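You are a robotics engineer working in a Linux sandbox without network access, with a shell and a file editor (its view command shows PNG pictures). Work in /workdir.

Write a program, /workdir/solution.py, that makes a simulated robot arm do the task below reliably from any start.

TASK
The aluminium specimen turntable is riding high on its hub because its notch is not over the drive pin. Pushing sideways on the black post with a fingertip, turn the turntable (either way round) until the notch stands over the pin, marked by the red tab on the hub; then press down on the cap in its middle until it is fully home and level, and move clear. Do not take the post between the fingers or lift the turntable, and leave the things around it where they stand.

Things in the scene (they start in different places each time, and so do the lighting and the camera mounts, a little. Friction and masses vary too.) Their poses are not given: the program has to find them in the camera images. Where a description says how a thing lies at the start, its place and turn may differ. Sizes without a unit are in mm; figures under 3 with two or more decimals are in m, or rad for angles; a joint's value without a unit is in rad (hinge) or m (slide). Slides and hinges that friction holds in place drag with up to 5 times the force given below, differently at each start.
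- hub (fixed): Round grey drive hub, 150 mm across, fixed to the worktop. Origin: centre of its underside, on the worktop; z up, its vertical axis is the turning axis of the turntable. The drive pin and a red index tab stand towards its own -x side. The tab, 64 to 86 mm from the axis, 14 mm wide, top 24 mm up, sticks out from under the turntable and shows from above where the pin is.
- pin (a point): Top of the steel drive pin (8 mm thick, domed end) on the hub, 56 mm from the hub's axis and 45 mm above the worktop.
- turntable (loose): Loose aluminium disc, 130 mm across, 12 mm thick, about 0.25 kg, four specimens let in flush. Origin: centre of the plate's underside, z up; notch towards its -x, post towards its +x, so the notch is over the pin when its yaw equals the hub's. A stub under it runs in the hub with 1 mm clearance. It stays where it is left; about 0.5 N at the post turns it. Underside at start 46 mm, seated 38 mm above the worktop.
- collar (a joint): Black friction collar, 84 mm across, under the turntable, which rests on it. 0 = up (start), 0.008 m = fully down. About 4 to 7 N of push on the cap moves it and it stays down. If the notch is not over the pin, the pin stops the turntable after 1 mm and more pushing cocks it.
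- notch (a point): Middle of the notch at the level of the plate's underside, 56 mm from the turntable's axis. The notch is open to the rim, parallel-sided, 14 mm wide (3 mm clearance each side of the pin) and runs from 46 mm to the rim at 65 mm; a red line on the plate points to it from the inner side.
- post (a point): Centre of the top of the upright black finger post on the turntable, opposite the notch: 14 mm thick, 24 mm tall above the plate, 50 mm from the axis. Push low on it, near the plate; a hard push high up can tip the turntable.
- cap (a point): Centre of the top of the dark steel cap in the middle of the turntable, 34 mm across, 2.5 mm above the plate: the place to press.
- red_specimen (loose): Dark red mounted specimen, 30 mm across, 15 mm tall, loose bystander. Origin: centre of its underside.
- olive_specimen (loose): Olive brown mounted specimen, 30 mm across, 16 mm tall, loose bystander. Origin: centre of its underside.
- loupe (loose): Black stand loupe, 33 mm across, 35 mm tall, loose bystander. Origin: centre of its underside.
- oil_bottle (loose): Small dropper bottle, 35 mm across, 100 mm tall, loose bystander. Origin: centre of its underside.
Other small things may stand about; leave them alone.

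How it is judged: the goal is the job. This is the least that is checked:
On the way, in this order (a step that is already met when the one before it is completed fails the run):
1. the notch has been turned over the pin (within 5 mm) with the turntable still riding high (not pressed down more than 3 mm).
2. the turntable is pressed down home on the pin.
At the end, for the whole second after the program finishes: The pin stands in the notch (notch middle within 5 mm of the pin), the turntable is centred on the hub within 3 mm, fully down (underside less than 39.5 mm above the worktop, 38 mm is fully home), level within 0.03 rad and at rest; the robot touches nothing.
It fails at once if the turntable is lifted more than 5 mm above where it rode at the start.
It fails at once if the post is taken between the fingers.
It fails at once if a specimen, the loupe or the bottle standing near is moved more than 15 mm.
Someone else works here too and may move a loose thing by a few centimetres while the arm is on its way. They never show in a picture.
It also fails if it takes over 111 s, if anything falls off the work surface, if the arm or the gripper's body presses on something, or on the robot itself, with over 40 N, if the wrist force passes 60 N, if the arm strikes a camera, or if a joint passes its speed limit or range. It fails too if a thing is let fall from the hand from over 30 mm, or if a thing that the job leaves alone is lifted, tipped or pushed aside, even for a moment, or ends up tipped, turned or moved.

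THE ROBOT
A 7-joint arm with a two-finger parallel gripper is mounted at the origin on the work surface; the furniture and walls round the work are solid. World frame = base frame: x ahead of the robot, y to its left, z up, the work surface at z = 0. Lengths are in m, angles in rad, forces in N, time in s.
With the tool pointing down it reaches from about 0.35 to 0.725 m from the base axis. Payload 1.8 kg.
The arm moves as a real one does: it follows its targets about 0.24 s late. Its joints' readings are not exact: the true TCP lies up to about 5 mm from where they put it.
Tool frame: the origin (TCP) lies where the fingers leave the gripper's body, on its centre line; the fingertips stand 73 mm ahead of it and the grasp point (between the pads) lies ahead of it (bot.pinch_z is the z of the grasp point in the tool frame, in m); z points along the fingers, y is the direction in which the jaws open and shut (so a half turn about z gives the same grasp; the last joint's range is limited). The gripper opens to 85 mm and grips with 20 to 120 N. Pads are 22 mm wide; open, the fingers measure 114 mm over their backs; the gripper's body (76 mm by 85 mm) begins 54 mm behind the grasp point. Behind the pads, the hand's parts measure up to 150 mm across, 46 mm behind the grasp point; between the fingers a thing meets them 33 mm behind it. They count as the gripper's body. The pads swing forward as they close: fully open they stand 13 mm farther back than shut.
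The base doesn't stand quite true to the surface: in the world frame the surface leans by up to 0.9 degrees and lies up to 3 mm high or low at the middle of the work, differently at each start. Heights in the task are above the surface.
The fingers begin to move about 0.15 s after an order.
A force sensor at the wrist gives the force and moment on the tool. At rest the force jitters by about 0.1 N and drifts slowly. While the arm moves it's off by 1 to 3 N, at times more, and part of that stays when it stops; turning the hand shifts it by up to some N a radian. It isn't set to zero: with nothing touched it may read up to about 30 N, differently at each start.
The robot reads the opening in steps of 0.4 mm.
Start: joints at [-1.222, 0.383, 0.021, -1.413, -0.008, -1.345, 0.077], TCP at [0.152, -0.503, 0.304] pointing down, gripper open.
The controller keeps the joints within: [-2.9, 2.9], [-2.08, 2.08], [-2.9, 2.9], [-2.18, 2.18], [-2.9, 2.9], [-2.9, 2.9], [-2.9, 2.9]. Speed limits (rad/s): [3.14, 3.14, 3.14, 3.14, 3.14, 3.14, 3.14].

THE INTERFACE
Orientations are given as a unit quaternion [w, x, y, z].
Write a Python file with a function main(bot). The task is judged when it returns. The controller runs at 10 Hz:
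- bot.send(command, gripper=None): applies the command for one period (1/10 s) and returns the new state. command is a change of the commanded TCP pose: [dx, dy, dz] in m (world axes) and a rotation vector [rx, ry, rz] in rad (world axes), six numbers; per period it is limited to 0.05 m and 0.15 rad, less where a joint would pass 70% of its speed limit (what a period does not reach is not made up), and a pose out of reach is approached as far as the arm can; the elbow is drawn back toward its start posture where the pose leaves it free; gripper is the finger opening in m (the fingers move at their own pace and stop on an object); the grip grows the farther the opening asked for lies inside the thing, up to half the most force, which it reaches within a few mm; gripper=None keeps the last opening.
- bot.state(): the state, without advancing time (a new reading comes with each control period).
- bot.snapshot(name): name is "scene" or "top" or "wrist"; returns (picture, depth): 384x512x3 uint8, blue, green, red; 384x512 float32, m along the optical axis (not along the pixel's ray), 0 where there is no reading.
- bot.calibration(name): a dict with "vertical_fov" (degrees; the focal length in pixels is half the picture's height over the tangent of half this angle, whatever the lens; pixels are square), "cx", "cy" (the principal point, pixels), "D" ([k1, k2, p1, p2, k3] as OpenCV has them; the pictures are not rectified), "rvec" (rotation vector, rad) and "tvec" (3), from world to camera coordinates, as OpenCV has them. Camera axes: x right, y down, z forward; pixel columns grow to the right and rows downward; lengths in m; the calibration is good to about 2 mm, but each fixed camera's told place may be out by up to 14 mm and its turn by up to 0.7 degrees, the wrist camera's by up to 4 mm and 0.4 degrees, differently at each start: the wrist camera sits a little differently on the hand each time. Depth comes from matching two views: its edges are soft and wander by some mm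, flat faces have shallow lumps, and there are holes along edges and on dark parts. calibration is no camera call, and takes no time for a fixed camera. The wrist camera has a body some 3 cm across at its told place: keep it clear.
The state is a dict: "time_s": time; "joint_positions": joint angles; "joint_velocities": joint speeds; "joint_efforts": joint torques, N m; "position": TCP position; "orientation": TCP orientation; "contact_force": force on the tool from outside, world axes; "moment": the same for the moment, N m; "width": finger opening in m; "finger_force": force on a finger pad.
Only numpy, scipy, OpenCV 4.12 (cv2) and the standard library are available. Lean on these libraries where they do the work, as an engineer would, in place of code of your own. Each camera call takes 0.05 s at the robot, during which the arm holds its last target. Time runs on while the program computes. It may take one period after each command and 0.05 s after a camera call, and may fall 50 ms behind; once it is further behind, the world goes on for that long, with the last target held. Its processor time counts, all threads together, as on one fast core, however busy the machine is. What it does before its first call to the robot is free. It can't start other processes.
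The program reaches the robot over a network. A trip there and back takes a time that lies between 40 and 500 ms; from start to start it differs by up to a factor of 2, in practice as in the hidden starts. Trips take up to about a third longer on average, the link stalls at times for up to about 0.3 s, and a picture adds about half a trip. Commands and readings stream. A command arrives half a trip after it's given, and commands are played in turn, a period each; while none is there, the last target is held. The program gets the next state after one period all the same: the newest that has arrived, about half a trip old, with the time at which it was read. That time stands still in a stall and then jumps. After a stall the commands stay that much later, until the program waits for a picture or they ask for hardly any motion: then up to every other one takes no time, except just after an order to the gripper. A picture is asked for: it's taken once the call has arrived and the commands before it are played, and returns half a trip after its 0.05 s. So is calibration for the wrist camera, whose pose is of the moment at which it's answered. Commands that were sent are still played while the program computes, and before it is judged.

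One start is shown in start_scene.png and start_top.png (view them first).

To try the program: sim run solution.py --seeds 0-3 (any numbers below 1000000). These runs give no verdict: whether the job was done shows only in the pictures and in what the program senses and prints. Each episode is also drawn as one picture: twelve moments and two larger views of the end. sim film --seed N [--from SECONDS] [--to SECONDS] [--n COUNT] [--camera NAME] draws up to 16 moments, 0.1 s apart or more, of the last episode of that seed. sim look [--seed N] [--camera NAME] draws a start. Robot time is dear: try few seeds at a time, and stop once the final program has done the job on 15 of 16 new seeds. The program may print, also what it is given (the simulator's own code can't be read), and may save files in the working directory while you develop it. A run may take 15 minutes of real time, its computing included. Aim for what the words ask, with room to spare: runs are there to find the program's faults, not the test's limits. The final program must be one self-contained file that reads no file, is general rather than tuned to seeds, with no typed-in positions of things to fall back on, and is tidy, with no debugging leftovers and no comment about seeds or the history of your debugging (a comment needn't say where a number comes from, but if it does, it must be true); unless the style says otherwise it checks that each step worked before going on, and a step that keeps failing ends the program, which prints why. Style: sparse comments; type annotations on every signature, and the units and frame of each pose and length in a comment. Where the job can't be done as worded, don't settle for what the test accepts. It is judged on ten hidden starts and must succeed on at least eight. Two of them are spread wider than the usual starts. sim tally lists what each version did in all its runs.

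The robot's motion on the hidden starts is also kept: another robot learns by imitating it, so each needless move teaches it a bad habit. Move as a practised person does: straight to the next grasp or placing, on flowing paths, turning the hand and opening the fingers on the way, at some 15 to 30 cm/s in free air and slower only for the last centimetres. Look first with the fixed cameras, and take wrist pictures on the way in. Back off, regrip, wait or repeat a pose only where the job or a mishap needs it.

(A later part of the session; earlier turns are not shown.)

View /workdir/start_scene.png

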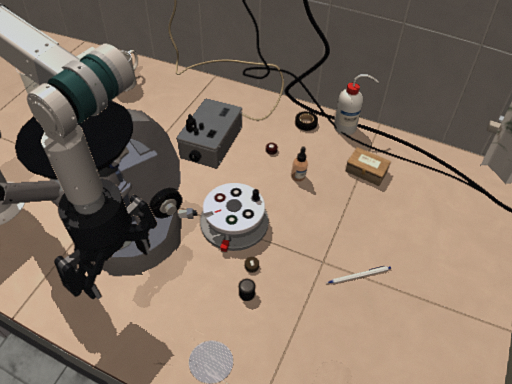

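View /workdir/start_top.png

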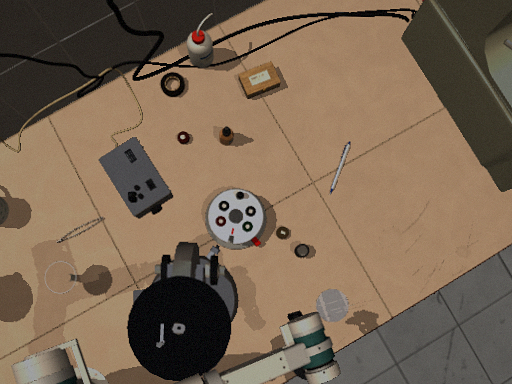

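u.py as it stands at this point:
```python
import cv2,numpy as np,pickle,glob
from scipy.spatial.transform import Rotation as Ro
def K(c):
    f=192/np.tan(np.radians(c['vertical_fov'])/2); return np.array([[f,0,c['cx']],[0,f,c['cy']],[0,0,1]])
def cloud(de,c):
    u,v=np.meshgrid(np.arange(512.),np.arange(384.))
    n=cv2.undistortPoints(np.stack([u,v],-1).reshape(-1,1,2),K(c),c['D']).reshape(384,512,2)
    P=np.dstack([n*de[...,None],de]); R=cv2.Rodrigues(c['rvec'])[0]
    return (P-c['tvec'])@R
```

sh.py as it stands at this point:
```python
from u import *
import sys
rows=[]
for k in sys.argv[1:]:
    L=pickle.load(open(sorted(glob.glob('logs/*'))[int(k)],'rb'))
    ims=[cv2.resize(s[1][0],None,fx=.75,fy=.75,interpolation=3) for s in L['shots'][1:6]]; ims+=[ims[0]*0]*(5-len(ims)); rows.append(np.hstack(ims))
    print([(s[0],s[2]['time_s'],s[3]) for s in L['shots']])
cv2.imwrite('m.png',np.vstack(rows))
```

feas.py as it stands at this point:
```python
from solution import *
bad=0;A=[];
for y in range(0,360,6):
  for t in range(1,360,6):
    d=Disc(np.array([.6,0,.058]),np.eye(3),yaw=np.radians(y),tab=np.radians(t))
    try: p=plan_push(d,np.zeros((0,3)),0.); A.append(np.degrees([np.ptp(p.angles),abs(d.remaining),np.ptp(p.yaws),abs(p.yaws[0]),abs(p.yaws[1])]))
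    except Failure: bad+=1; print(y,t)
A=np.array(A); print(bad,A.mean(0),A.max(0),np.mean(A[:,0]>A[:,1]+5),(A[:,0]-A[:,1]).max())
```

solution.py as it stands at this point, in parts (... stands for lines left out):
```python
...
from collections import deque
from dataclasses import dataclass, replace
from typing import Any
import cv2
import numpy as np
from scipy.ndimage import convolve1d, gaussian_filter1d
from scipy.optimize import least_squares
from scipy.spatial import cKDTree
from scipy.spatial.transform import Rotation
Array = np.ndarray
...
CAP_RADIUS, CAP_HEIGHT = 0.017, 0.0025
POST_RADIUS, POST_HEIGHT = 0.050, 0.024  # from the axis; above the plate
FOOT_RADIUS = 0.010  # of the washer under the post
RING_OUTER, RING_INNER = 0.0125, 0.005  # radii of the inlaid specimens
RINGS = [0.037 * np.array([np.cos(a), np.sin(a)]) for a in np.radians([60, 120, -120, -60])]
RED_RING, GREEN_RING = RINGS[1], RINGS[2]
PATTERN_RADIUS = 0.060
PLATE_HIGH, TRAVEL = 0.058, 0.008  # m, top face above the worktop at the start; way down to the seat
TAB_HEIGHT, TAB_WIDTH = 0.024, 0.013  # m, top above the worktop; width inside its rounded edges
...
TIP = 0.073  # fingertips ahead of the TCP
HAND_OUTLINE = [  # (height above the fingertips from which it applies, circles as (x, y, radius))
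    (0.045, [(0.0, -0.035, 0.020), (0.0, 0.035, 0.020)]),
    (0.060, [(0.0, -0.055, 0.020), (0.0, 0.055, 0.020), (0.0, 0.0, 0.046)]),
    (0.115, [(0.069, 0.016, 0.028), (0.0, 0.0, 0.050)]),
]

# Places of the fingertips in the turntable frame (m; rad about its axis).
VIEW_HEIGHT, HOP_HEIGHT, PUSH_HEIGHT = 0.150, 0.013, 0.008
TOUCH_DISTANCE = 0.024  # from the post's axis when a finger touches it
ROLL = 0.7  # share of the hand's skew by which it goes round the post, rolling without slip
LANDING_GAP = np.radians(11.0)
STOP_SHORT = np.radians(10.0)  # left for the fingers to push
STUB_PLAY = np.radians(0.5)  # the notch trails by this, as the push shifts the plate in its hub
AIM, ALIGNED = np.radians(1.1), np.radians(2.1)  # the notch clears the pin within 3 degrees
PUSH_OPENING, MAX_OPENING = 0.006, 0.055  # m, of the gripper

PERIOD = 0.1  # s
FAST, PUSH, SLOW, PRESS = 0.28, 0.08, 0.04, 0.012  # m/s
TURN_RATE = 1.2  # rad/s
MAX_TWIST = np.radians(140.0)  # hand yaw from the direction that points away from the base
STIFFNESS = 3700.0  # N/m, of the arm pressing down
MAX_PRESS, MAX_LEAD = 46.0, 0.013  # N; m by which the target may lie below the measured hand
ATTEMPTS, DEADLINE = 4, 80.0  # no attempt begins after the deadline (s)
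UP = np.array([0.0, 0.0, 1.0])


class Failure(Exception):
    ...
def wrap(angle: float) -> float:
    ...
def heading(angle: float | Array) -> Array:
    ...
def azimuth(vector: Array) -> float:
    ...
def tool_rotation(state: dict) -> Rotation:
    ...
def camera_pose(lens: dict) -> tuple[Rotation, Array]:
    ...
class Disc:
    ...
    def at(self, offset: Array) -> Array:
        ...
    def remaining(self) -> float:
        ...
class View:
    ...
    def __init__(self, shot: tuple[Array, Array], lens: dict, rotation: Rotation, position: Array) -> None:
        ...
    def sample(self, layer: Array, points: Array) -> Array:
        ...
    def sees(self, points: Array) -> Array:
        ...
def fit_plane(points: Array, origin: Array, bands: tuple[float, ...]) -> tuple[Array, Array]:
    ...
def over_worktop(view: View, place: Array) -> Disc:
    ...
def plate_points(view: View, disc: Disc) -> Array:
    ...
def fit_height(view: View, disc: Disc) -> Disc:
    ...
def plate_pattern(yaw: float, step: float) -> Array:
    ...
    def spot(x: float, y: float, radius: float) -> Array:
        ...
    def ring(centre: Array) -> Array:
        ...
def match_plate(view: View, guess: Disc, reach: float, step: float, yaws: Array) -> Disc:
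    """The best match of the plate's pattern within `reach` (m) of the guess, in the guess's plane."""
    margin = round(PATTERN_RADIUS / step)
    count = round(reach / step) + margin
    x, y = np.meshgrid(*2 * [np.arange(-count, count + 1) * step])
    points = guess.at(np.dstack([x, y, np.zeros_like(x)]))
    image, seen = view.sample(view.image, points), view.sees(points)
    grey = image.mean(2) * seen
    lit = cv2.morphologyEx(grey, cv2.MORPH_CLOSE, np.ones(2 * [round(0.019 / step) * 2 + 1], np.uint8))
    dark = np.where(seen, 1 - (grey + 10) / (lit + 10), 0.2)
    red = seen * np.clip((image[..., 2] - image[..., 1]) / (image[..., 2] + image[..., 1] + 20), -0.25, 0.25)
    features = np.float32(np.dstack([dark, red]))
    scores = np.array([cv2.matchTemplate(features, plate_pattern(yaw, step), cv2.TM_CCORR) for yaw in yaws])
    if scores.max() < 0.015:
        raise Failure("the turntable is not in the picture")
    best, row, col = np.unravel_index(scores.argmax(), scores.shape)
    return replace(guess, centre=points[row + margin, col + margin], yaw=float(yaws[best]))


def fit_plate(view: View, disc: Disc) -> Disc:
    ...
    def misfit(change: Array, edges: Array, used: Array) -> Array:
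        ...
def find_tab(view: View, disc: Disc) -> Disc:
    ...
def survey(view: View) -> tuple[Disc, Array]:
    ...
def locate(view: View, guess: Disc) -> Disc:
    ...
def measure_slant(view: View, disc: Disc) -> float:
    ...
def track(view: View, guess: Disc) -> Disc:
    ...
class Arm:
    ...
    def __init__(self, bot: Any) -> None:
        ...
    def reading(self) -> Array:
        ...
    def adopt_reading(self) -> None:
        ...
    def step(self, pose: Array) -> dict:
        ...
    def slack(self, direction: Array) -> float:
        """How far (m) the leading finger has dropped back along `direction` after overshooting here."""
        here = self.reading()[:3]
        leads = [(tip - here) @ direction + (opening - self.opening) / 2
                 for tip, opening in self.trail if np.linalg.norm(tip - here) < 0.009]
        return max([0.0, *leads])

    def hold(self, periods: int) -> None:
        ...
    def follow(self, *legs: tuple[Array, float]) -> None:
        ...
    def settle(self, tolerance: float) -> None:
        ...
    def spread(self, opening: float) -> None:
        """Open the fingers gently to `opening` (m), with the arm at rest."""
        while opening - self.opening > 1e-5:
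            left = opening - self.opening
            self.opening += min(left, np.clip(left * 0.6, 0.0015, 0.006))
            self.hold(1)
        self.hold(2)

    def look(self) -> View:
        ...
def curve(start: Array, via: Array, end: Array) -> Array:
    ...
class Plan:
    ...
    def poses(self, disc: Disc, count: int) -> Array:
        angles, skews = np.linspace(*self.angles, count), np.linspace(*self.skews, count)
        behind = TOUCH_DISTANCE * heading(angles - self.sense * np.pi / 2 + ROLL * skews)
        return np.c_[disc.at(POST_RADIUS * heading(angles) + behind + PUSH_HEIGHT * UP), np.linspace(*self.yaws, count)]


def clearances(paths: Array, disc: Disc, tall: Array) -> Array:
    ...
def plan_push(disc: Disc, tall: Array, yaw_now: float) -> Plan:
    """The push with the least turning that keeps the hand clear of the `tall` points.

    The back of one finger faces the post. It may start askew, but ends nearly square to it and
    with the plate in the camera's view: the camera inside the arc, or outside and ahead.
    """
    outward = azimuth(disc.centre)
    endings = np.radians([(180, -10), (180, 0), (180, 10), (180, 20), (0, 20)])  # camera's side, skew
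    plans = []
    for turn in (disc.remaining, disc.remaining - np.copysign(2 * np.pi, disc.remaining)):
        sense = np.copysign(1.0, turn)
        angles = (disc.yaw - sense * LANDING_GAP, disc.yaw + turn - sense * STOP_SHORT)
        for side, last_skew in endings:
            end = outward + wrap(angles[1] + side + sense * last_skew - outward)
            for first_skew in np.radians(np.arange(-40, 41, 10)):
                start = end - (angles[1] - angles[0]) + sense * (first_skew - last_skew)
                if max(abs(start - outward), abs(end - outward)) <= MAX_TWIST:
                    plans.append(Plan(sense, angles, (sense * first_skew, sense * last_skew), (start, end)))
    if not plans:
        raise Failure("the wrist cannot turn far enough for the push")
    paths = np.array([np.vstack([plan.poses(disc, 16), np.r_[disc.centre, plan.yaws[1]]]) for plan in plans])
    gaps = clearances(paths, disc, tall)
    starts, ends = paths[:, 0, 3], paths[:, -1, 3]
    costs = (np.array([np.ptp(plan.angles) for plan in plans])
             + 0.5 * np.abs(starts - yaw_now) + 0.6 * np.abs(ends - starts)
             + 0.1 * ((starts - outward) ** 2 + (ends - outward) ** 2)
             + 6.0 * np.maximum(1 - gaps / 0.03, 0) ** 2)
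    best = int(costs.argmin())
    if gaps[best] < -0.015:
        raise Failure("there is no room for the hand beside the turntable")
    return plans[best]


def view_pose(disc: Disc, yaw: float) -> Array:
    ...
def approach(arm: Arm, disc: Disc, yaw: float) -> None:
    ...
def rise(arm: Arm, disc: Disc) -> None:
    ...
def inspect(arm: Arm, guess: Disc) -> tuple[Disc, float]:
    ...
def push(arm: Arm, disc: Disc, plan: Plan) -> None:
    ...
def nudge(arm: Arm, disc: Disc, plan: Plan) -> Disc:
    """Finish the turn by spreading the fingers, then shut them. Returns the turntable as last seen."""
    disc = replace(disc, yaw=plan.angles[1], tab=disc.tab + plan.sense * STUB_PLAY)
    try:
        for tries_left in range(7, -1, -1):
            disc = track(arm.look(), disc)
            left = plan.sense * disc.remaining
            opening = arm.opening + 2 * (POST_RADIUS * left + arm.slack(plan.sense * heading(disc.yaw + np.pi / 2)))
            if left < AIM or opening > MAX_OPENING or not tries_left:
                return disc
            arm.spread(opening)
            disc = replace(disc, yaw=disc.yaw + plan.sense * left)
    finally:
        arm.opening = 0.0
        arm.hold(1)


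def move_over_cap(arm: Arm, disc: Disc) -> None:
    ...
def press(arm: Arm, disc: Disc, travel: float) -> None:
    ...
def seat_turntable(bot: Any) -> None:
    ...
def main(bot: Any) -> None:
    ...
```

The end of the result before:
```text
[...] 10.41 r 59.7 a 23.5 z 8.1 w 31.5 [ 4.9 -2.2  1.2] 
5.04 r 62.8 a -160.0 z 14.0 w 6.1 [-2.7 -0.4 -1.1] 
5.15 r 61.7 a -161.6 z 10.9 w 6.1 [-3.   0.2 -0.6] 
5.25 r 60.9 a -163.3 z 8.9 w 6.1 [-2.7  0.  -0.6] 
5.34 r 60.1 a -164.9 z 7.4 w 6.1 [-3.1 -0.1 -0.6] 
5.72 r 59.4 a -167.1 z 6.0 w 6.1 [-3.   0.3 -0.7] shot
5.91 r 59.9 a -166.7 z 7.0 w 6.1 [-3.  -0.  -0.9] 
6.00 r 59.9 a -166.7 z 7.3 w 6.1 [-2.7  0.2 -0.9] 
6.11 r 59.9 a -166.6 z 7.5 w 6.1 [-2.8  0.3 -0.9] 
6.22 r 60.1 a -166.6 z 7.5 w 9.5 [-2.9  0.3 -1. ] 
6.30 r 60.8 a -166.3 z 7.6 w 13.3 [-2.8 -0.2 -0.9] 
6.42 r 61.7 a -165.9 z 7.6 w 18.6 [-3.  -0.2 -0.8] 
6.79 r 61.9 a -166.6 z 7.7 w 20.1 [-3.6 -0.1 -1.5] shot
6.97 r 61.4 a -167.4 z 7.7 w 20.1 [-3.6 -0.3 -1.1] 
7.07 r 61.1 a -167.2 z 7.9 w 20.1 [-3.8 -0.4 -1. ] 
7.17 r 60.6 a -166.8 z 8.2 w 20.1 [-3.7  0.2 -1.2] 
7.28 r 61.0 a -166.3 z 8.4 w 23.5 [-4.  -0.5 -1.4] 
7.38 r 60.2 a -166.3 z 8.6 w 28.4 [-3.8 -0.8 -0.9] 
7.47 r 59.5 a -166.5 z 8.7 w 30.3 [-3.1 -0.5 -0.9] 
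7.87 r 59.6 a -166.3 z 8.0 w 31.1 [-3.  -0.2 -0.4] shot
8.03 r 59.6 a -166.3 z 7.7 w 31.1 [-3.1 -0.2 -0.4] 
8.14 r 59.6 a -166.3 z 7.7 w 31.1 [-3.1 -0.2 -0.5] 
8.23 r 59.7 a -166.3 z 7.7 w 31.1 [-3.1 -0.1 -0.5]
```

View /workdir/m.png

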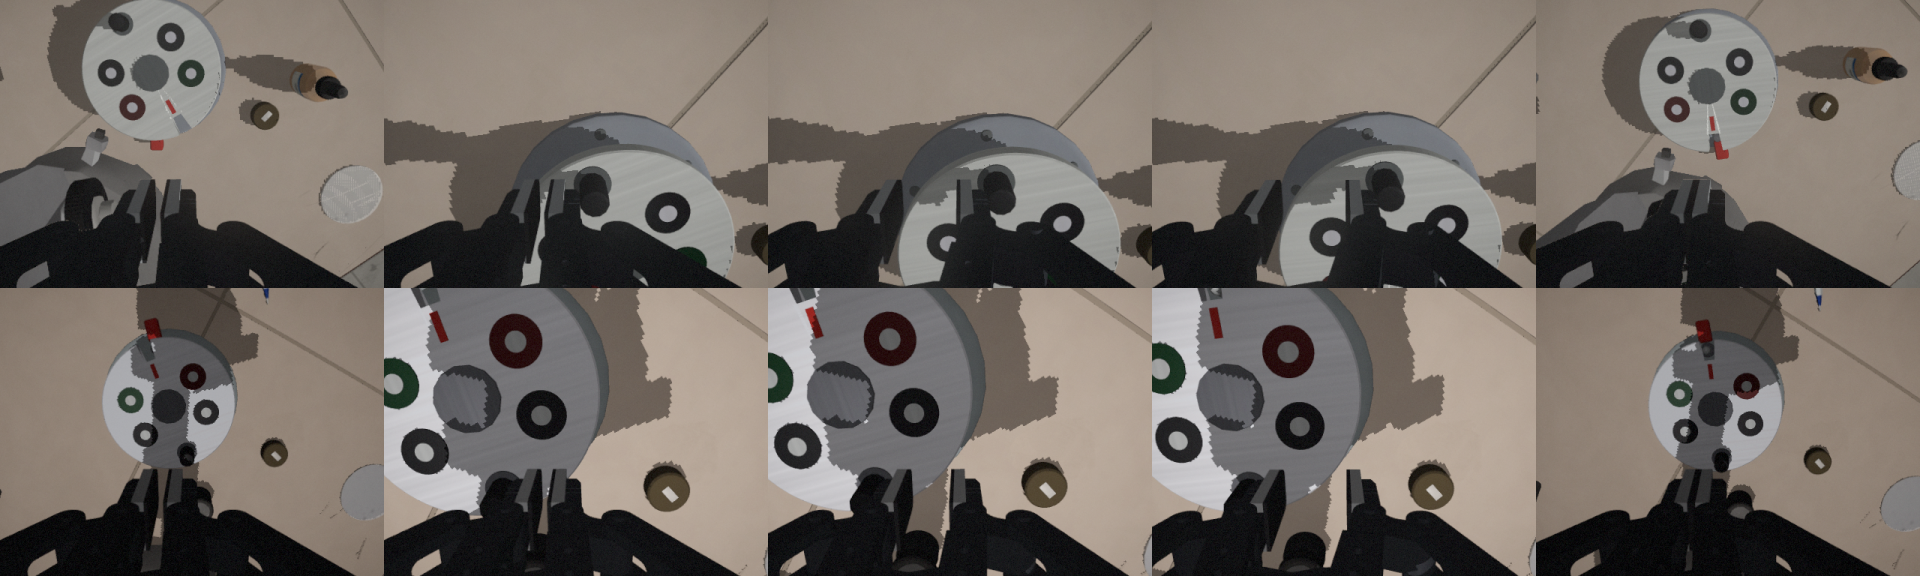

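```bash
cd /workdir; python3 - <<'E'
s=open('solution.py').read()
def rep(a,b):
    global s
    assert s.count(a)==1,a
    s=s.replace(a,b)
rep("ROLL * skews)","ROLL * (skews - skews[-1]))")
rep("share of the hand's skew by which it goes round the post, rolling without slip","share of the hand's turn against the post by which it rolls round it without slip")
rep('''    if scores.max() < 0.015:
        raise Failure("the turntable is not in the picture")
''','')
rep("[(180, -10), (180, 0), (180, 10), (180, 20), (0, 20)]","[(180, -15), (180, -5), (180, 5), (180, 15), (180, 25), (0, 35), (0, 45)]")
rep("        angles = (disc.yaw - sense * LANDING_GAP, disc.yaw + turn - sense * STOP_SHORT)",
"        short = np.clip(abs(turn), STOP_SHORT / 2, STOP_SHORT)\n        angles = (disc.yaw - sense * LANDING_GAP, disc.yaw + turn - sense * short)")
rep("for first_skew in np.radians(np.arange(-40, 41, 10)):","for first_skew in last_skew + np.radians(np.arange(-40, 41, 10)):")
rep("np.radians(140.0)","np.radians(146.0)")
rep('''    costs = (np.array([np.ptp(plan.angles) for plan in plans])
''','''    costs = (np.array([np.ptp(plan.angles) + 2.5 * abs(plan.skews[1]) + 0.1 * np.ptp(plan.skews) for plan in plans])
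''')
rep('''            opening = arm.opening + 2 * (POST_RADIUS * left + arm.slack(plan.sense * heading(disc.yaw + np.pi / 2)))
''','''            stroke = 0.93 * POST_RADIUS * left + arm.slack(plan.sense * heading(disc.yaw + np.pi / 2))  # m
            opening = arm.opening + 2 * stroke / np.cos(plan.skews[1])
''')
rep("np.radians(1.1), np.radians(2.1)","np.radians(1.3), np.radians(2.2)")
open('solution.py','w').write(s)
E
sed -i 's/abs(p.yaws\[1\])\]/abs(p.yaws[1]),abs(p.skews[1])]/' feas.py; echo "print(np.unique(A[:,-1].round(),return_counts=True))" >> feas.py; python3 feas.py | tail -20
```

```text
0 [92.10666667 90.         66.80222222 42.81       62.83388889 13.76944444] [212. 179. 172. 146. 146.  35.] 0.07138888888888889 63.0
(array([ 5., 15., 25., 35.]), array([2497,   68,   16, 1019]))
```

```bash
cd /workdir; sed -i 's/+ 2.5 \* abs(plan.skews\[1\])/+ 3.5 * abs(plan.skews[1])/' solution.py; python3 feas.py | tail -3; cat solution.py tail.py > dev.py; for s in 8 20 6 35; do sim run dev.py --seeds $s; done
```

```text
0 [92.64444444 90.         68.03333333 45.47388889 65.91222222 12.37777778] [212. 179. 172. 146. 146.  35.] 0.08416666666666667 63.0
(array([ 5., 15., 25., 35.]), array([2654,   85,   12,  849]))
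seed 8: ran (19.27 s, 0.91 s of it while the program computed)
  peaks (forces smoothed over 0.04 s; joint_speed as a share of its limit): {'wrist_N': 21.71, 'joint_speed': 0.51}
  printed:
    survey [ 467.9 -327.7   58. ] h 58.0 yaw 324.0 rem 146.07
    plan_push sense 1 arc 147 yaws [-137.  -30.] skew [55. 15.] gap 52
    inspect [ 470.5 -317.1   59.3] h 57.3 yaw 323.8 rem 148.11 slant 0.0014 t 4.6
    plan_push sense 1 arc 149 yaws [-138.  -29.] skew [55. 15.] gap 51
    push r 53..64 zmin 3.3 Fptp [1.9 3.2 1.8]
    track [ 468.8 -320.3   58.3] h 56.2 yaw 462.6 rem 9.81
      slack 2.2 open 6 t 9.8
    track [ 470.2 -319.6   59.1] h 57.0 yaw 471.0 rem 1.36
      slack 0.0 open 27 t 11.1
    track [ 470.9 -318.4   58.9] h 56.9 yaw 474.3 rem -1.96
      slack 0.0 open 29 t 12.0
    press at 13.2: 8.5/-0 7.5/1 6.1/0 5.4/0 4.4/0 3.4/0 2.5/0 1.5/0 0.5/0 -0.4/0 -1.3/0 -2.1/4 -2.2/8 -2.6/10 -3.6/10 -5.0/9 -6.1/10 -7.2/10 -8.1/10 -9.0/10 -9.9/10 -10.3/14 -10.3/16
    inspect [ 470.3 -318.1   50.9] h 49.2 yaw 114.6 rem -1.84 slant 0.0033 t 17.8
    Seated, with the notch 1.8 degrees off the pin.
    
     logs/r_1799215214621.pkl
seed 8 drawn, picture: /workdir/pics/film_18_8.png
1 run
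seed 20: ran (17.29 s, 0.92 s of it while the program computed)
  peaks (forces smoothed over 0.04 s; joint_speed as a share of its limit): {'wrist_N': 22.44, 'joint_speed': 0.34}
  printed:
    survey [ 407.4 -400.    58. ] h 58.0 yaw 21.0 rem -30.90
    plan_push sense -1 arc 32 yaws [ -59. -130.] skew [-45.  -5.] gap 40
    inspect [ 413.7 -385.1   60.9] h 57.1 yaw 20.9 rem -29.67 slant 0.0020 t 3.8
    plan_push sense -1 arc 31 yaws [ -70. -131.] skew [-35.  -5.] gap 39
    push r 45..56 zmin 6.2 Fptp [1.8 1.7 1.4]
    track [ 412.3 -385.2   59.9] h 56.1 yaw 1.7 rem -10.98
      slack 0.0 open 6 t 7.8
    track [ 412.9 -385.9   60.1] h 56.4 yaw -6.7 rem -2.56
      slack 0.1 open 24 t 9.0
    track [ 413.  -385.5   60.1] h 56.3 yaw -9.6 rem 0.33
      slack 0.2 open 28 t 10.1
    press at 11.3: 9.1/0 7.9/-0 6.7/0 5.8/-0 5.1/-0 4.5/-0 3.9/0 3.4/0 2.5/-0 1.0/-0 -1.0/0 -2.7/2 -2.8/5 -2.9/9 -3.8/9 -5.0/9 -6.2/9 -7.2/9 -8.4/9 -9.4/9 -10.4/9 -10.9/13 -10.9/15
    inspect [ 414.4 -384.9   53.2] h 49.1 yaw 350.6 rem -0.32 slant 0.0019 t 15.8
    Seated, with the notch 0.3 degrees off the pin.
    
     logs/r_1799215245322.pkl
seed 20 drawn, picture: /workdir/pics/film_19_20.png
1 run
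seed 6: ran (19.77 s, 0.88 s of it while the program computed)
  peaks (forces smoothed over 0.04 s; joint_speed as a share of its limit): {'wrist_N': 21.15, 'joint_speed': 0.37}
  printed:
    survey [ 468.9 -393.6   58. ] h 58.0 yaw 168.0 rem 161.30
    plan_push sense -1 arc 200 yaws [  14. -146.] skew [ 25. -15.] gap 36
    inspect [ 474.6 -386.1   63.1] h 57.4 yaw 169.1 rem 160.92 slant 0.0015 t 3.9
    plan_push sense -1 arc 200 yaws [  14. -146.] skew [ 25. -15.] gap 37
    push r 57..64 zmin 4.8 Fptp [2.9 2.2 1.5]
    track [ 471.1 -386.    62.6] h 57.0 yaw -16.8 rem -13.69
      slack 0.5 open 6 t 10.0
    track [ 471.4 -386.1   62.6] h 57.0 yaw -29.1 rem -1.40
      slack 0.3 open 30 t 11.3
    track [ 471.2 -386.1   62.7] h 57.0 yaw -29.7 rem -0.77
      slack 0.1 open 33 t 12.2
    press at 13.4: 9.8/-0 8.6/-0 7.7/0 6.8/0 6.2/-0 5.3/0 4.6/0 3.8/0 3.0/0 2.3/0 1.7/0 0.3/0 -1.5/0 -3.3/5 -3.3/7 -3.9/9 -4.8/9 -6.2/9 -7.4/9 -8.5/9 -9.6/9 -10.6/9 -11.4/9 -11.4/12 -11.4/13
    inspect [ 472.7 -385.3   54.7] h 49.4 yaw 330.2 rem -0.93 slant 0.0017 t 18.4
    Seated, with the notch 0.9 degrees off the pin.
    
     logs/r_1799215278721.pkl
seed 6 drawn, picture: /workdir/pics/film_20_6.png
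1 run
seed 35: ran (21.62 s, 1.38 s of it while the program computed)
  peaks (forces smoothed over 0.04 s; joint_speed as a share of its limit): {'wrist_N': 16.21, 'joint_speed': 0.19}
  printed:
    survey [ 463.2 -453.    58. ] h 58.0 yaw 168.0 rem -7.35
    plan_push sense -1 arc 11 yaws [18. 27.] skew [25.  5.] gap inf
    inspect [ 466.7 -449.2   56.4] h 57.1 yaw 169.0 rem -7.93 slant 0.0015 t 3.4
    plan_push sense -1 arc 11 yaws [19. 28.] skew [25.  5.] gap inf
    push r 54..62 zmin 5.6 Fptp [0.6 0.6 0.5]
    track [ 465.6 -449.2   56.4] h 57.2 yaw 168.6 rem -8.05
      slack 0.0 open 6 t 6.1
    track [ 467.1 -447.3   56.8] h 57.5 yaw 165.5 rem -4.92
      slack 0.3 open 19 t 7.2
    track [ 466.8 -448.6   56.4] h 57.2 yaw 157.8 rem 2.79
      slack 0.0 open 28 t 8.2
    inspect [ 467.9 -448.6   56.3] h 57.1 yaw 157.9 rem 2.63 slant 0.0007 t 10.3
    plan_push sense 1 arc 9 yaws [26. 24.] skew [15.  5.] gap inf
    push r 56..57 zmin 9.5 Fptp [0.5 0.3 0.5]
    track [ 467.1 -449.1   55.9] h 56.7 yaw 157.7 rem 3.27
      slack 0.0 open 6 t 12.8
    track [ 467.2 -449.6   56.1] h 56.9 yaw 158.8 rem 2.24
      slack 0.0 open 11 t 13.8
    track [ 467.3 -450.1   56.1] h 56.9 yaw 160.3 rem 0.70
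      slack 0.5 open 15 t 14.5
    press at 15.8: 8.3/-0 7.2/-0 6.2/-1 5.5/-1 4.4/-0 3.4/-0 2.5/-1 1.6/-0 1.2/1 1.1/5 0.9/8 -0.1/8 -1.3/8 -2.5/8 -3.5/8 -4.6/8 -5.6/8 -6.6/8 -7.0/9 -7.0/10 -7.0/11 -7.0/12 -7.0/12
    inspect [ 467.2 -450.6   49. ] h 49.1 yaw 160.4 rem 1.07 slant 0.0009 t 20.2
    Seated, with the notch 1.1 degrees off the pin.
    
     logs/r_1799215311635.pkl
seed 35 drawn, picture: /workdir/pics/film_21_35.png
1 run
```

```bash
cd /workdir; cat > nd.py <<'E'
from u import *
import sys
np.set_printoptions(precision=1,suppress=True,linewidth=200)
fs=sorted(glob.glob('logs/*'))
for k in sys.argv[1:]:
  L=pickle.load(open(fs[int(k)],'rb')); sh=L['shots']; ev=[(s['time_s'],'',s) for c,s in L['log'][sh[2][3]-2:sh[4][3]+3]]+[(s[2]['time_s'],'shot',s[2]) for s in sh[2:5]]
  cmd=sh[1][2]['position']+np.sum([c[:3] for c,s in L['log'][sh[1][3]:sh[2][3]]],0)-[0,0,.073]; q0=sh[2][2]['joint_positions']; print(k)
  for t,n,s in sorted(ev,key=lambda e:e[0]):
    R=Ro.from_quat(np.roll(s['orientation'],-1)); p=R.inv().apply(s['position']+R.apply([0,0,.073])-cmd)*1e3
    print('%.2f w %.1f'%(t,s['width']*1e3),p,R.inv().apply(s['contact_force']),(s['joint_positions']-q0)*1e3,s['joint_efforts'][[0,2,4,5]],n)
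E
python3 nd.py -1 -4 -2
```

```text
-1
5.56 w 6.1 [ 0.8 -1.4  2.2] [-2.8  1.   1.1] [ -6.6   2.7  13.2   0.4 -10.7  -1.6  18.2] [ 1.3 -0.4 -0.4  0.4] 
5.66 w 6.1 [ 0.9 -1.4  1.5] [-2.8  0.9  0.9] [ -6.4   1.3  12.9   0.  -10.2  -1.1  10.9] [ 1.4 -1.6 -0.   0.4] 
6.04 w 6.1 [ 0.1 -1.3  0.7] [-2.8  0.6  0.7] [0. 0. 0. 0. 0. 0. 0.] [ 1.2 -1.7 -0.1  0. ] shot
6.22 w 6.1 [-0.2 -1.2  0.7] [-2.8  0.6  0.9] [ 1.3 -0.  -2.7  0.   1.7 -0.  -1.3] [ 1.2 -1.7 -0.1 -0.2] 
6.32 w 6.1 [-0.4 -1.1  0.7] [-2.8  0.6  0.8] [ 1.4 -0.  -3.2 -0.   2.   0.  -1.5] [ 1.2 -1.7 -0.1 -0.3] 
6.42 w 6.1 [-0.4 -1.1  0.7] [-2.7  0.6  0.8] [ 1.5 -0.  -3.5  0.   2.2  0.  -1.7] [ 1.3 -1.7 -0.1 -0.5] 
6.53 w 9.5 [-0.6 -0.6  0.5] [-2.7  0.9  0.5] [ 2.1  0.1 -4.5  0.4  1.3 -0.4 -2.2] [ 1.2 -1.6 -0.  -0.5] 
6.62 w 14.4 [-0.5  0.2  0.1] [-2.5  1.   1.5] [ 2.1  0.1 -6.3  1.6  2.5  0.2 -3.1] [ 1.4 -1.6  0.  -0.5] 
6.72 w 17.4 [-0.6  0.9 -0.2] [-2.8  0.9  1.7] [ 1.6  0.1 -8.6  2.7  6.   0.5 -4.2] [ 1.4 -1.8 -0.1 -0.4] 
7.11 w 19.0 [-0.4  0.2 -1.2] [-3.1  1.   1. ] [  9.1   0.  -18.2   5.3  12.   -1.9  -9.1] [ 1.5 -1.6  0.  -0.3] shot
7.30 w 19.0 [-0.3 -0.6 -1.2] [-3.1  1.   0.9] [ 11.2   0.3 -19.9   6.   13.4  -3.4 -10.1] [ 1.5 -1.5  0.   0.2] 
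7.41 w 19.0 [-0.2 -0.6 -1. ] [-3.1  1.2  0.3] [ 11.5   0.9 -20.3   6.4  13.7  -3.3 -10.2] [ 1.6 -1.5  0.   0.4] 
7.51 w 19.0 [ 0.  -0.6 -0.6] [-3.   1.1  0.4] [ 11.6   1.6 -20.4   6.4  13.9  -2.4 -10.3] [ 1.6 -1.5  0.   0.4] 
7.60 w 21.6 [-0.  -0.1 -0.4] [-3.1  1.7  0.8] [ 12.1   2.  -21.1   6.4  12.7  -1.7 -10.6] [ 1.4 -1.4  0.1  0.4] 
7.70 w 25.8 [-0.1 -0.6 -0. ] [-2.9  1.6  0.6] [ 12.9   2.5 -22.4   6.4  15.1  -1.7 -11.3] [ 1.2 -1.6  0.1  0.5] 
8.07 w 27.7 [ 0.  -0.9  0.2] [-3.   0.9  0.7] [ 17.2   3.7 -29.6   8.1  21.3  -1.8 -15.1] [ 1.4 -1.6 -0.   0.4] shot
8.26 w 27.7 [ 0.1 -0.9  0.2] [-3.2  0.7  0.8] [ 18.1   3.9 -31.1   8.4  22.5  -1.7 -15.8] [ 1.5 -1.7  0.   0.5] 
8.36 w 27.7 [ 0.2 -0.9  0.2] [-3.   0.8  0.8] [ 18.3   4.  -31.4   8.4  22.7  -1.4 -16. ] [ 1.5 -1.7 -0.   0.5] 
8.45 w 27.7 [ 0.2 -0.9  0.2] [-3.1  0.7  0.7] [ 18.3   4.  -31.5   8.4  22.9  -1.2 -16. ] [ 1.4 -1.7 -0.1  0.5] 
-4
9.17 w 6.1 [-2.1  0.3  0.6] [-0.  -0.6 -4.7] [-31.7  -4.2  41.2 -11.2 -26.   -2.2  21.8] [ 1.4 -1.  -0.1  0.5] 
9.26 w 6.1 [-1.8 -0.6 -0.1] [-0.5 -0.6 -4.5] [-26.3  -4.2  34.3  -8.6 -21.2  -1.5  17.9] [ 1.4 -1.  -0.   0.4] 
9.75 w 6.1 [-1.9 -2.3  0. ] [-0.1 -0.9 -4.8] [0. 0. 0. 0. 0. 0. 0.] [ 1.4 -1.2 -0.   0.6] shot
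9.91 w 6.1 [-0.2  0.3  0.3] [-0.4 -0.6 -4.7] [-2.4  1.  -4.5  0.8  2.3  0.2 -1.8] [ 1.4 -1.3 -0.   0.4] 
10.03 w 6.1 [0.1 1.  0.4] [-0.1 -0.5 -4.7] [-2.3  1.3 -5.9  1.   2.2 -0.2 -0.2] [ 1.5 -1.2 -0.   0.5] 
10.12 w 6.1 [-0.6  0.1  0.5] [-0.4 -0.5 -4.7] [-0.7  1.4 -5.8  1.   3.3 -0.2 -1. ] [ 1.2 -1.3 -0.1  0.5] 
10.23 w 6.1 [-0.8 -0.3  0.5] [-0.3 -0.5 -4.7] [ 0.6  1.5 -6.5  1.   3.6  0.2 -1.9] [ 1.4 -1.3 -0.   0.4] 
10.33 w 11.7 [-0.9 -1.2  0.5] [-0.4 -1.2 -4.4] [ 3.3  1.8 -9.3  1.8  6.7  1.5 -3.5] [ 1.3 -1.5 -0.1  0.4] 
10.43 w 17.8 [-1.  -2.1  0.5] [-0.4 -0.9 -4.7] [  7.8   2.3 -13.8   2.9   9.2   2.7  -6. ] [ 1.2 -1.4 -0.1  0.2] 
10.53 w 23.1 [-1.5 -2.6  0.5] [-0.4 -0.7 -4.3] [ 13.3   2.9 -19.1   3.8  11.3   2.3  -9. ] [ 1.2 -1.5 -0.1 -0.2] 
11.00 w 26.9 [-1.1 -1.   0.5] [-0.5 -1.1 -4.7] [ 27.8   5.7 -43.8   8.9  26.6   1.1 -21.9] [ 1.2 -1.6 -0.1 -0.4] shot
11.18 w 26.9 [-1.1 -0.8  0.5] [-0.7 -1.  -4.7] [ 29.4   6.  -46.8   9.5  28.8   0.8 -23.5] [ 1.1 -1.8 -0.2 -0.4] 
11.28 w 26.9 [-1.  -0.8  0.5] [-0.7 -1.3 -4.8] [ 29.7   6.1 -47.3   9.6  28.9   0.8 -23.8] [ 1.1 -1.8 -0.2 -0.4] 
11.38 w 26.9 [-0.9 -0.7  0.5] [-0.5 -1.2 -4.7] [ 29.8   6.1 -47.6   9.7  28.9   0.8 -23.9] [ 1.1 -1.8 -0.2 -0.4] 
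11.48 w 26.9 [-0.9 -0.7  0.5] [-0.6 -1.  -4.4] [ 30.1   6.2 -48.1   9.8  29.2   0.8 -24.2] [ 1.1 -1.8 -0.2 -0.5] 
11.97 w 29.2 [-0.7 -0.5  0.4] [-0.1 -0.8 -4.4] [ 41.2   8.1 -64.3  13.2  38.3   0.7 -32.6] [ 1.3 -1.6 -0.1 -0.4] shot
12.15 w 29.2 [-0.7 -0.5  0.4] [ 0.  -0.7 -4.5] [ 42.7   8.4 -66.5  13.7  39.8   0.7 -33.7] [ 1.3 -1.6 -0.1 -0.5] 
12.24 w 29.2 [-0.8 -0.5  0.4] [-0.1 -0.6 -4.6] [ 42.9   8.4 -66.8  13.7  40.2   0.7 -33.9] [ 1.4 -1.6 -0.  -0.5] 
12.35 w 29.2 [-0.8 -0.5  0.5] [-0.3 -0.8 -4.7] [ 43.1   8.4 -67.   13.7  40.5   0.7 -34. ] [ 1.4 -1.6 -0.1 -0.5] 
-2
9.45 w 6.1 [-1.8 -0.2 -1.2] [ 2.3  5.3 -1.2] [ 19.8   9.2 -41.    9.3  33.   -2.  -26.6] [-1.5 -1.4 -1.   0.3] 
9.54 w 6.1 [-1.5  0.  -1.1] [ 2.4  5.3 -1.3] [ 15.7   7.3 -32.5   7.3  26.1  -2.  -20. ] [-1.5 -1.3 -1.   0.3] 
9.95 w 6.1 [-1.2  0.2 -1.1] [ 2.3  5.3 -1.4] [0. 0. 0. 0. 0. 0. 0.] [-1.5 -1.2 -1.   0.3] shot
10.12 w 6.1 [-1.1  0.2 -1. ] [ 2.3  5.3 -1.5] [-2.4 -1.1  4.9 -1.1 -4.   0.3  2.9] [-1.6 -1.2 -1.   0.3] 
10.22 w 6.1 [-1.1  0.3 -1. ] [ 2.1  5.4 -1.6] [-2.9 -1.3  5.9 -1.3 -4.9  0.3  3.6] [-1.6 -1.2 -1.   0.3] 
10.30 w 6.1 [-1.1  0.3 -1. ] [ 2.3  5.3 -1.5] [-3.1 -1.3  6.4 -1.5 -5.3  0.3  3.9] [-1.6 -1.2 -1.   0.3] 
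10.41 w 8.3 [-1.2  0.6 -1. ] [ 2.8  5.7 -1.6] [-4.  -1.8  8.3 -1.9 -5.8  0.2  5. ] [-1.6 -1.2 -1.   0.4] 
10.52 w 14.4 [-0.8  0.1 -0.9] [ 2.6  5.9 -1.5] [ -6.4  -2.6  12.3  -3.  -10.    0.6   7.1] [-1.2 -1.  -1.   0.5] 
10.62 w 20.5 [-0.5  0.1 -0.9] [ 2.6  5.2 -1.3] [ -9.   -3.6  17.4  -4.2 -14.3   0.4   9.7] [-1.3 -1.  -1.   0.4] 
10.72 w 25.4 [ 0.3  0.4 -0.9] [ 2.8  4.9 -1. ] [-11.6  -4.7  22.9  -5.4 -19.4  -2.2  12.2] [-1.2 -0.9 -0.9  0.4] 
10.81 w 28.0 [ 0.1  0.3 -0.9] [ 3.3  5.1 -0.9] [-14.   -5.8  28.1  -6.5 -23.8  -1.1  14.8] [-1.4 -0.9 -0.9  0.5] 
11.20 w 29.9 [-0.9  0.2 -1. ] [ 3.   5.3 -1.1] [-23.8 -10.1  47.8 -10.5 -38.5   2.8  24.2] [-1.3 -0.8 -0.9  0.4] shot
11.38 w 29.9 [-0.9  0.1 -1. ] [ 3.1  5.2 -1.2] [-25.4 -10.7  51.2 -11.3 -41.2   3.3  25.8] [-1.4 -0.8 -0.9  0.5] 
11.47 w 29.9 [-1.   0.1 -1. ] [ 3.3  5.3 -1.2] [-25.8 -10.9  51.9 -11.4 -41.7   3.4  26.1] [-1.3 -0.8 -0.9  0.5] 
11.56 w 29.9 [-1.   0.1 -1. ] [ 3.1  5.2 -1.4] [-25.9 -10.9  52.1 -11.5 -41.9   3.5  26.2] [-1.3 -0.8 -0.9  0.4] 
11.68 w 31.1 [-1.   0.2 -1. ] [ 3.   5.  -1.2] [-26.4 -11.1  53.3 -11.7 -42.6   3.6  26.8] [-1.3 -0.8 -0.9  0.4] 
12.09 w 33.0 [-1.1  0.3 -1. ] [ 3.1  5.4 -1.1] [-32.9 -13.7  66.3 -14.6 -52.6   4.5  33. ] [-1.4 -0.8 -0.9  0.4] shot
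12.22 w 33.0 [-1.1  0.2 -1. ] [ 3.1  5.4 -1.1] [-33.9 -14.1  68.1 -15.  -54.1   4.6  33.9] [-1.4 -0.8 -1.   0.5] 
12.22 w 33.0 [-1.1  0.2 -1. ] [ 3.1  5.4 -1.1] [-33.9 -14.1  68.1 -15.  -54.1   4.6  33.9] [-1.4 -0.8 -1.   0.5] 
12.46 w 33.0 [-1.1  0.2 -1. ] [ 3.1  5.4 -1.1] [-34.3 -14.2  69.  -15.2 -54.8   4.6  34.3] [-1.4 -0.8 -1.   0.5]
```

```bash
cd /workdir; python3 - <<'E'
s=open('solution.py').read()
def rep(a,b):
    global s
    assert s.count(a)==1,a
    s=s.replace(a,b)
rep("        self.hold(2)\n","        self.hold(6)  # the hand gives a little under the push and creeps back\n")
rep("        here = self.reading()[:3]\n","        here = max(self.reading()[:3], self.pose[:3], key=direction.dot)\n")
rep("0.93 * POST","0.95 * POST")
rep("3.5 * abs","2.0 * abs")
open('solution.py','w').write(s)
E
python3 feas.py | tail -3; cat solution.py tail.py > dev.py; for s in 20 2 23 29; do sim run dev.py --seeds $s; done; python3 sh.py -4 -3 -2 -1 >/dev/null
```

View /workdir/m.png

```text
0 [91.895      90.         66.36611111 41.30833333 61.41055556 14.65277778] [212. 179. 172. 146. 146.  35.] 0.06444444444444444 63.0
(array([ 5., 15., 25., 35.]), array([2396,   60,   17, 1127]))
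seed 20: ran (17.37 s, 0.95 s of it while the program computed)
  peaks (forces smoothed over 0.04 s; joint_speed as a share of its limit): {'wrist_N': 19.87, 'joint_speed': 0.17}
  printed:
    survey [ 407.4 -400.    58. ] h 58.0 yaw 21.0 rem -30.90
    plan_push sense -1 arc 32 yaws [ 1. 10.] skew [75. 35.] gap inf
    inspect [ 415.  -384.    60.9] h 57.1 yaw 21.0 rem -29.65 slant 0.0023 t 3.8
    plan_push sense -1 arc 31 yaws [10.  9.] skew [65. 35.] gap inf
    push r 57..62 zmin 7.9 Fptp [0.6 0.9 0.9]
    track [ 415.8 -387.7   60.6] h 56.8 yaw 2.4 rem -11.58
      slack 0.0 open 6 t 6.9
    track [ 414.7 -387.5   60.5] h 56.7 yaw -5.4 rem -3.78
      slack 0.0 open 29 t 8.7
    track [ 414.7 -387.5   60.5] h 56.7 yaw -8.0 rem -1.17
      slack 0.3 open 37 t 10.1
    press at 11.3: 8.9/-0 8.1/0 6.7/-0 6.2/-0 5.9/-0 5.5/-0 4.8/-0 3.4/-0 1.3/-0 -0.3/-0 -1.8/-0 -3.0/3 -3.1/5 -3.2/9 -4.0/9 -5.1/9 -6.3/9 -7.4/9 -8.6/9 -9.4/9 -10.6/9 -11.1/11 -11.2/14
    inspect [ 414.1 -385.5   52.7] h 49.2 yaw 352.0 rem -1.49 slant 0.0020 t 15.9
    Seated, with the notch 1.5 degrees off the pin.
    
     logs/r_1799215378698.pkl
seed 20 drawn, picture: /workdir/pics/film_22_20.png
1 run
seed 2: ran (19.82 s, 0.92 s of it while the program computed)
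  peaks (forces smoothed over 0.04 s; joint_speed as a share of its limit): {'wrist_N': 14.62, 'joint_speed': 0.34}
  printed:
    survey [ 508.9 -348.9   58. ] h 58.0 yaw 351.0 rem -118.85
    plan_push sense -1 arc 120 yaws [  -9. -118.] skew [45. 35.] gap inf
    inspect [ 500.9 -347.8   57.4] h 57.2 yaw 351.7 rem -119.36 slant 0.0011 t 4.1
    plan_push sense -1 arc 120 yaws [ -17. -118.] skew [55. 35.] gap inf
    push r 53..61 zmin 3.0 Fptp [2.3 1.4 1.8]
    track [ 501.4 -346.9   57.5] h 57.4 yaw 243.7 rem -11.85
      slack 0.0 open 6 t 9.2
    track [ 501.9 -345.1   57.5] h 57.3 yaw 234.8 rem -2.94
      slack 0.0 open 30 t 11.0
    track [ 502.2 -345.4   57.5] h 57.4 yaw 233.2 rem -1.30
      slack 0.2 open 36 t 12.5
    press at 13.8: 8.2/0 7.1/-0 6.1/-0 5.5/0 5.0/-0 4.5/0 4.0/-0 3.4/0 2.9/0 2.0/0 0.3/0 -0.9/5 -1.9/6 -3.1/6 -4.3/6 -5.5/6 -6.7/6 -7.9/6 -8.9/8 -9.0/10 -9.0/11
    inspect [ 503.8 -346.    49.2] h 49.3 yaw 233.7 rem -0.69 slant 0.0014 t 18.4
    Seated, with the notch 0.7 degrees off the pin.
    
     logs/r_1799215405893.pkl
seed 2 drawn, picture: /workdir/pics/film_23_2.png
1 run
seed 23: ran (34.94 s, 1.64 s of it while the program computed)
  peaks (forces smoothed over 0.04 s; joint_speed as a share of its limit): {'wrist_N': 18.64, 'joint_speed': 0.28}
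  printed:
    survey [ 440.5 -350.6   58. ] h 58.0 yaw 33.0 rem -165.85
    plan_push sense -1 arc 167 yaws [   8. -119.] skew [75. 35.] gap 55
    inspect [ 443.7 -339.2   65. ] h 57.1 yaw 35.2 rem -166.96 slant 0.0018 t 4.0
    plan_push sense -1 arc 168 yaws [   9. -119.] skew [75. 35.] gap 56
    push r 55..66 zmin 4.0 Fptp [3.3 3.7 2.2]
    track [ 439.9 -339.2   64.4] h 56.5 yaw -115.3 rem -16.94
      slack 0.0 open 6 t 10.0
    track [ 440.5 -337.8   64.4] h 56.5 yaw -124.3 rem -7.93
      slack 0.0 open 40 t 11.9
    inspect [ 442.2 -337.3   64.6] h 57.1 yaw 235.9 rem -7.77 slant 0.0017 t 14.3
    plan_push sense -1 arc 11 yaws [-121. -122.] skew [45. 35.] gap 53
    push r 55..58 zmin 5.6 Fptp [0.6 0.5 0.4]
    track [ 440.6 -337.5   64.9] h 57.4 yaw 235.7 rem -8.09
      slack 0.0 open 6 t 17.2
    track [ 440.6 -337.6   64.7] h 57.1 yaw 232.0 rem -4.41
      slack 0.1 open 22 t 18.8
    track [ 440.6 -337.6   64.7] h 57.2 yaw 229.5 rem -1.84
      slack 0.0 open 32 t 20.3
    track [ 440.6 -337.6   64.7] h 57.1 yaw 229.5 rem -1.85
      slack 0.1 open 35 t 21.7
    track [ 440.6 -337.6   64.7] h 57.1 yaw 229.5 rem -1.86
      slack 0.0 open 39 t 23.2
    track [ 440.6 -337.6   64.7] h 57.2 yaw 229.5 rem -1.86
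      slack 0.1 open 43 t 24.6
    track [ 440.6 -337.6   64.7] h 57.2 yaw 229.5 rem -1.85
      slack 0.2 open 47 t 26.1
    track [ 440.6 -337.6   64.7] h 57.2 yaw 229.5 rem -1.85
      slack 0.1 open 52 t 27.5
    press at 28.7: 8.7/1 7.7/0 6.6/0 5.8/0 4.9/1 4.4/1 4.0/0 3.7/0 2.3/0 0.6/0 -1.5/0 -3.0/1 -4.4/1 -5.3/2 -5.4/7 -5.6/9 -6.7/9 -7.8/9 -9.1/9 -10.2/9 -11.3/9 -12.1/9 -13.3/9 -13.4/13
    inspect [ 442.9 -337.4   56.7] h 49.1 yaw 229.8 rem -1.25 slant 0.0013 t 33.5
    Seated, with the notch 1.2 degrees off the pin.
    
     logs/r_1799215450531.pkl
seed 23 drawn, picture: /workdir/pics/film_24_23.png
1 run
seed 29: ran (18.49 s, 0.87 s of it while the program computed)
  peaks (forces smoothed over 0.04 s; joint_speed as a share of its limit): {'wrist_N': 18.39, 'joint_speed': 0.39}
  printed:
    survey [ 451.  -336.3   58. ] h 58.0 yaw 141.0 rem 146.03
    plan_push sense 1 arc 147 yaws [-58. 129.] skew [-45.  -5.] gap 19
    inspect [ 459.6 -329.9   59.7] h 57.3 yaw 141.1 rem 146.45 slant 0.0027 t 3.8
    plan_push sense 1 arc 147 yaws [-59. 128.] skew [-45.  -5.] gap 19
    push r 45..59 zmin 4.3 Fptp [5.  3.7 1.9]
    track [ 458.8 -333.7   60.8] h 58.4 yaw 280.1 rem 7.89
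      slack 0.0 open 6 t 10.0
    track [ 459.  -334.4   60.7] h 58.3 yaw 287.5 rem 0.54
      slack 0.2 open 19 t 11.5
    press at 12.7: 7.9/-0 7.4/0 7.1/-0 7.1/-0 6.7/-0 5.1/0 3.1/0 1.7/0 0.0/0 -1.2/0 -2.4/0 -3.2/3 -3.4/7 -4.2/7 -5.3/7 -6.2/7 -7.5/7 -8.5/7 -9.6/7 -10.6/7 -11.4/9 -11.4/13
    inspect [ 459.6 -335.3   52.5] h 49.3 yaw 287.5 rem 0.04 slant 0.0024 t 17.1
    Seated, with the notch 0.0 degrees off the pin.
    
     logs/r_1799215476779.pkl
seed 29 drawn, picture: /workdir/pics/film_25_29.png
1 run
```

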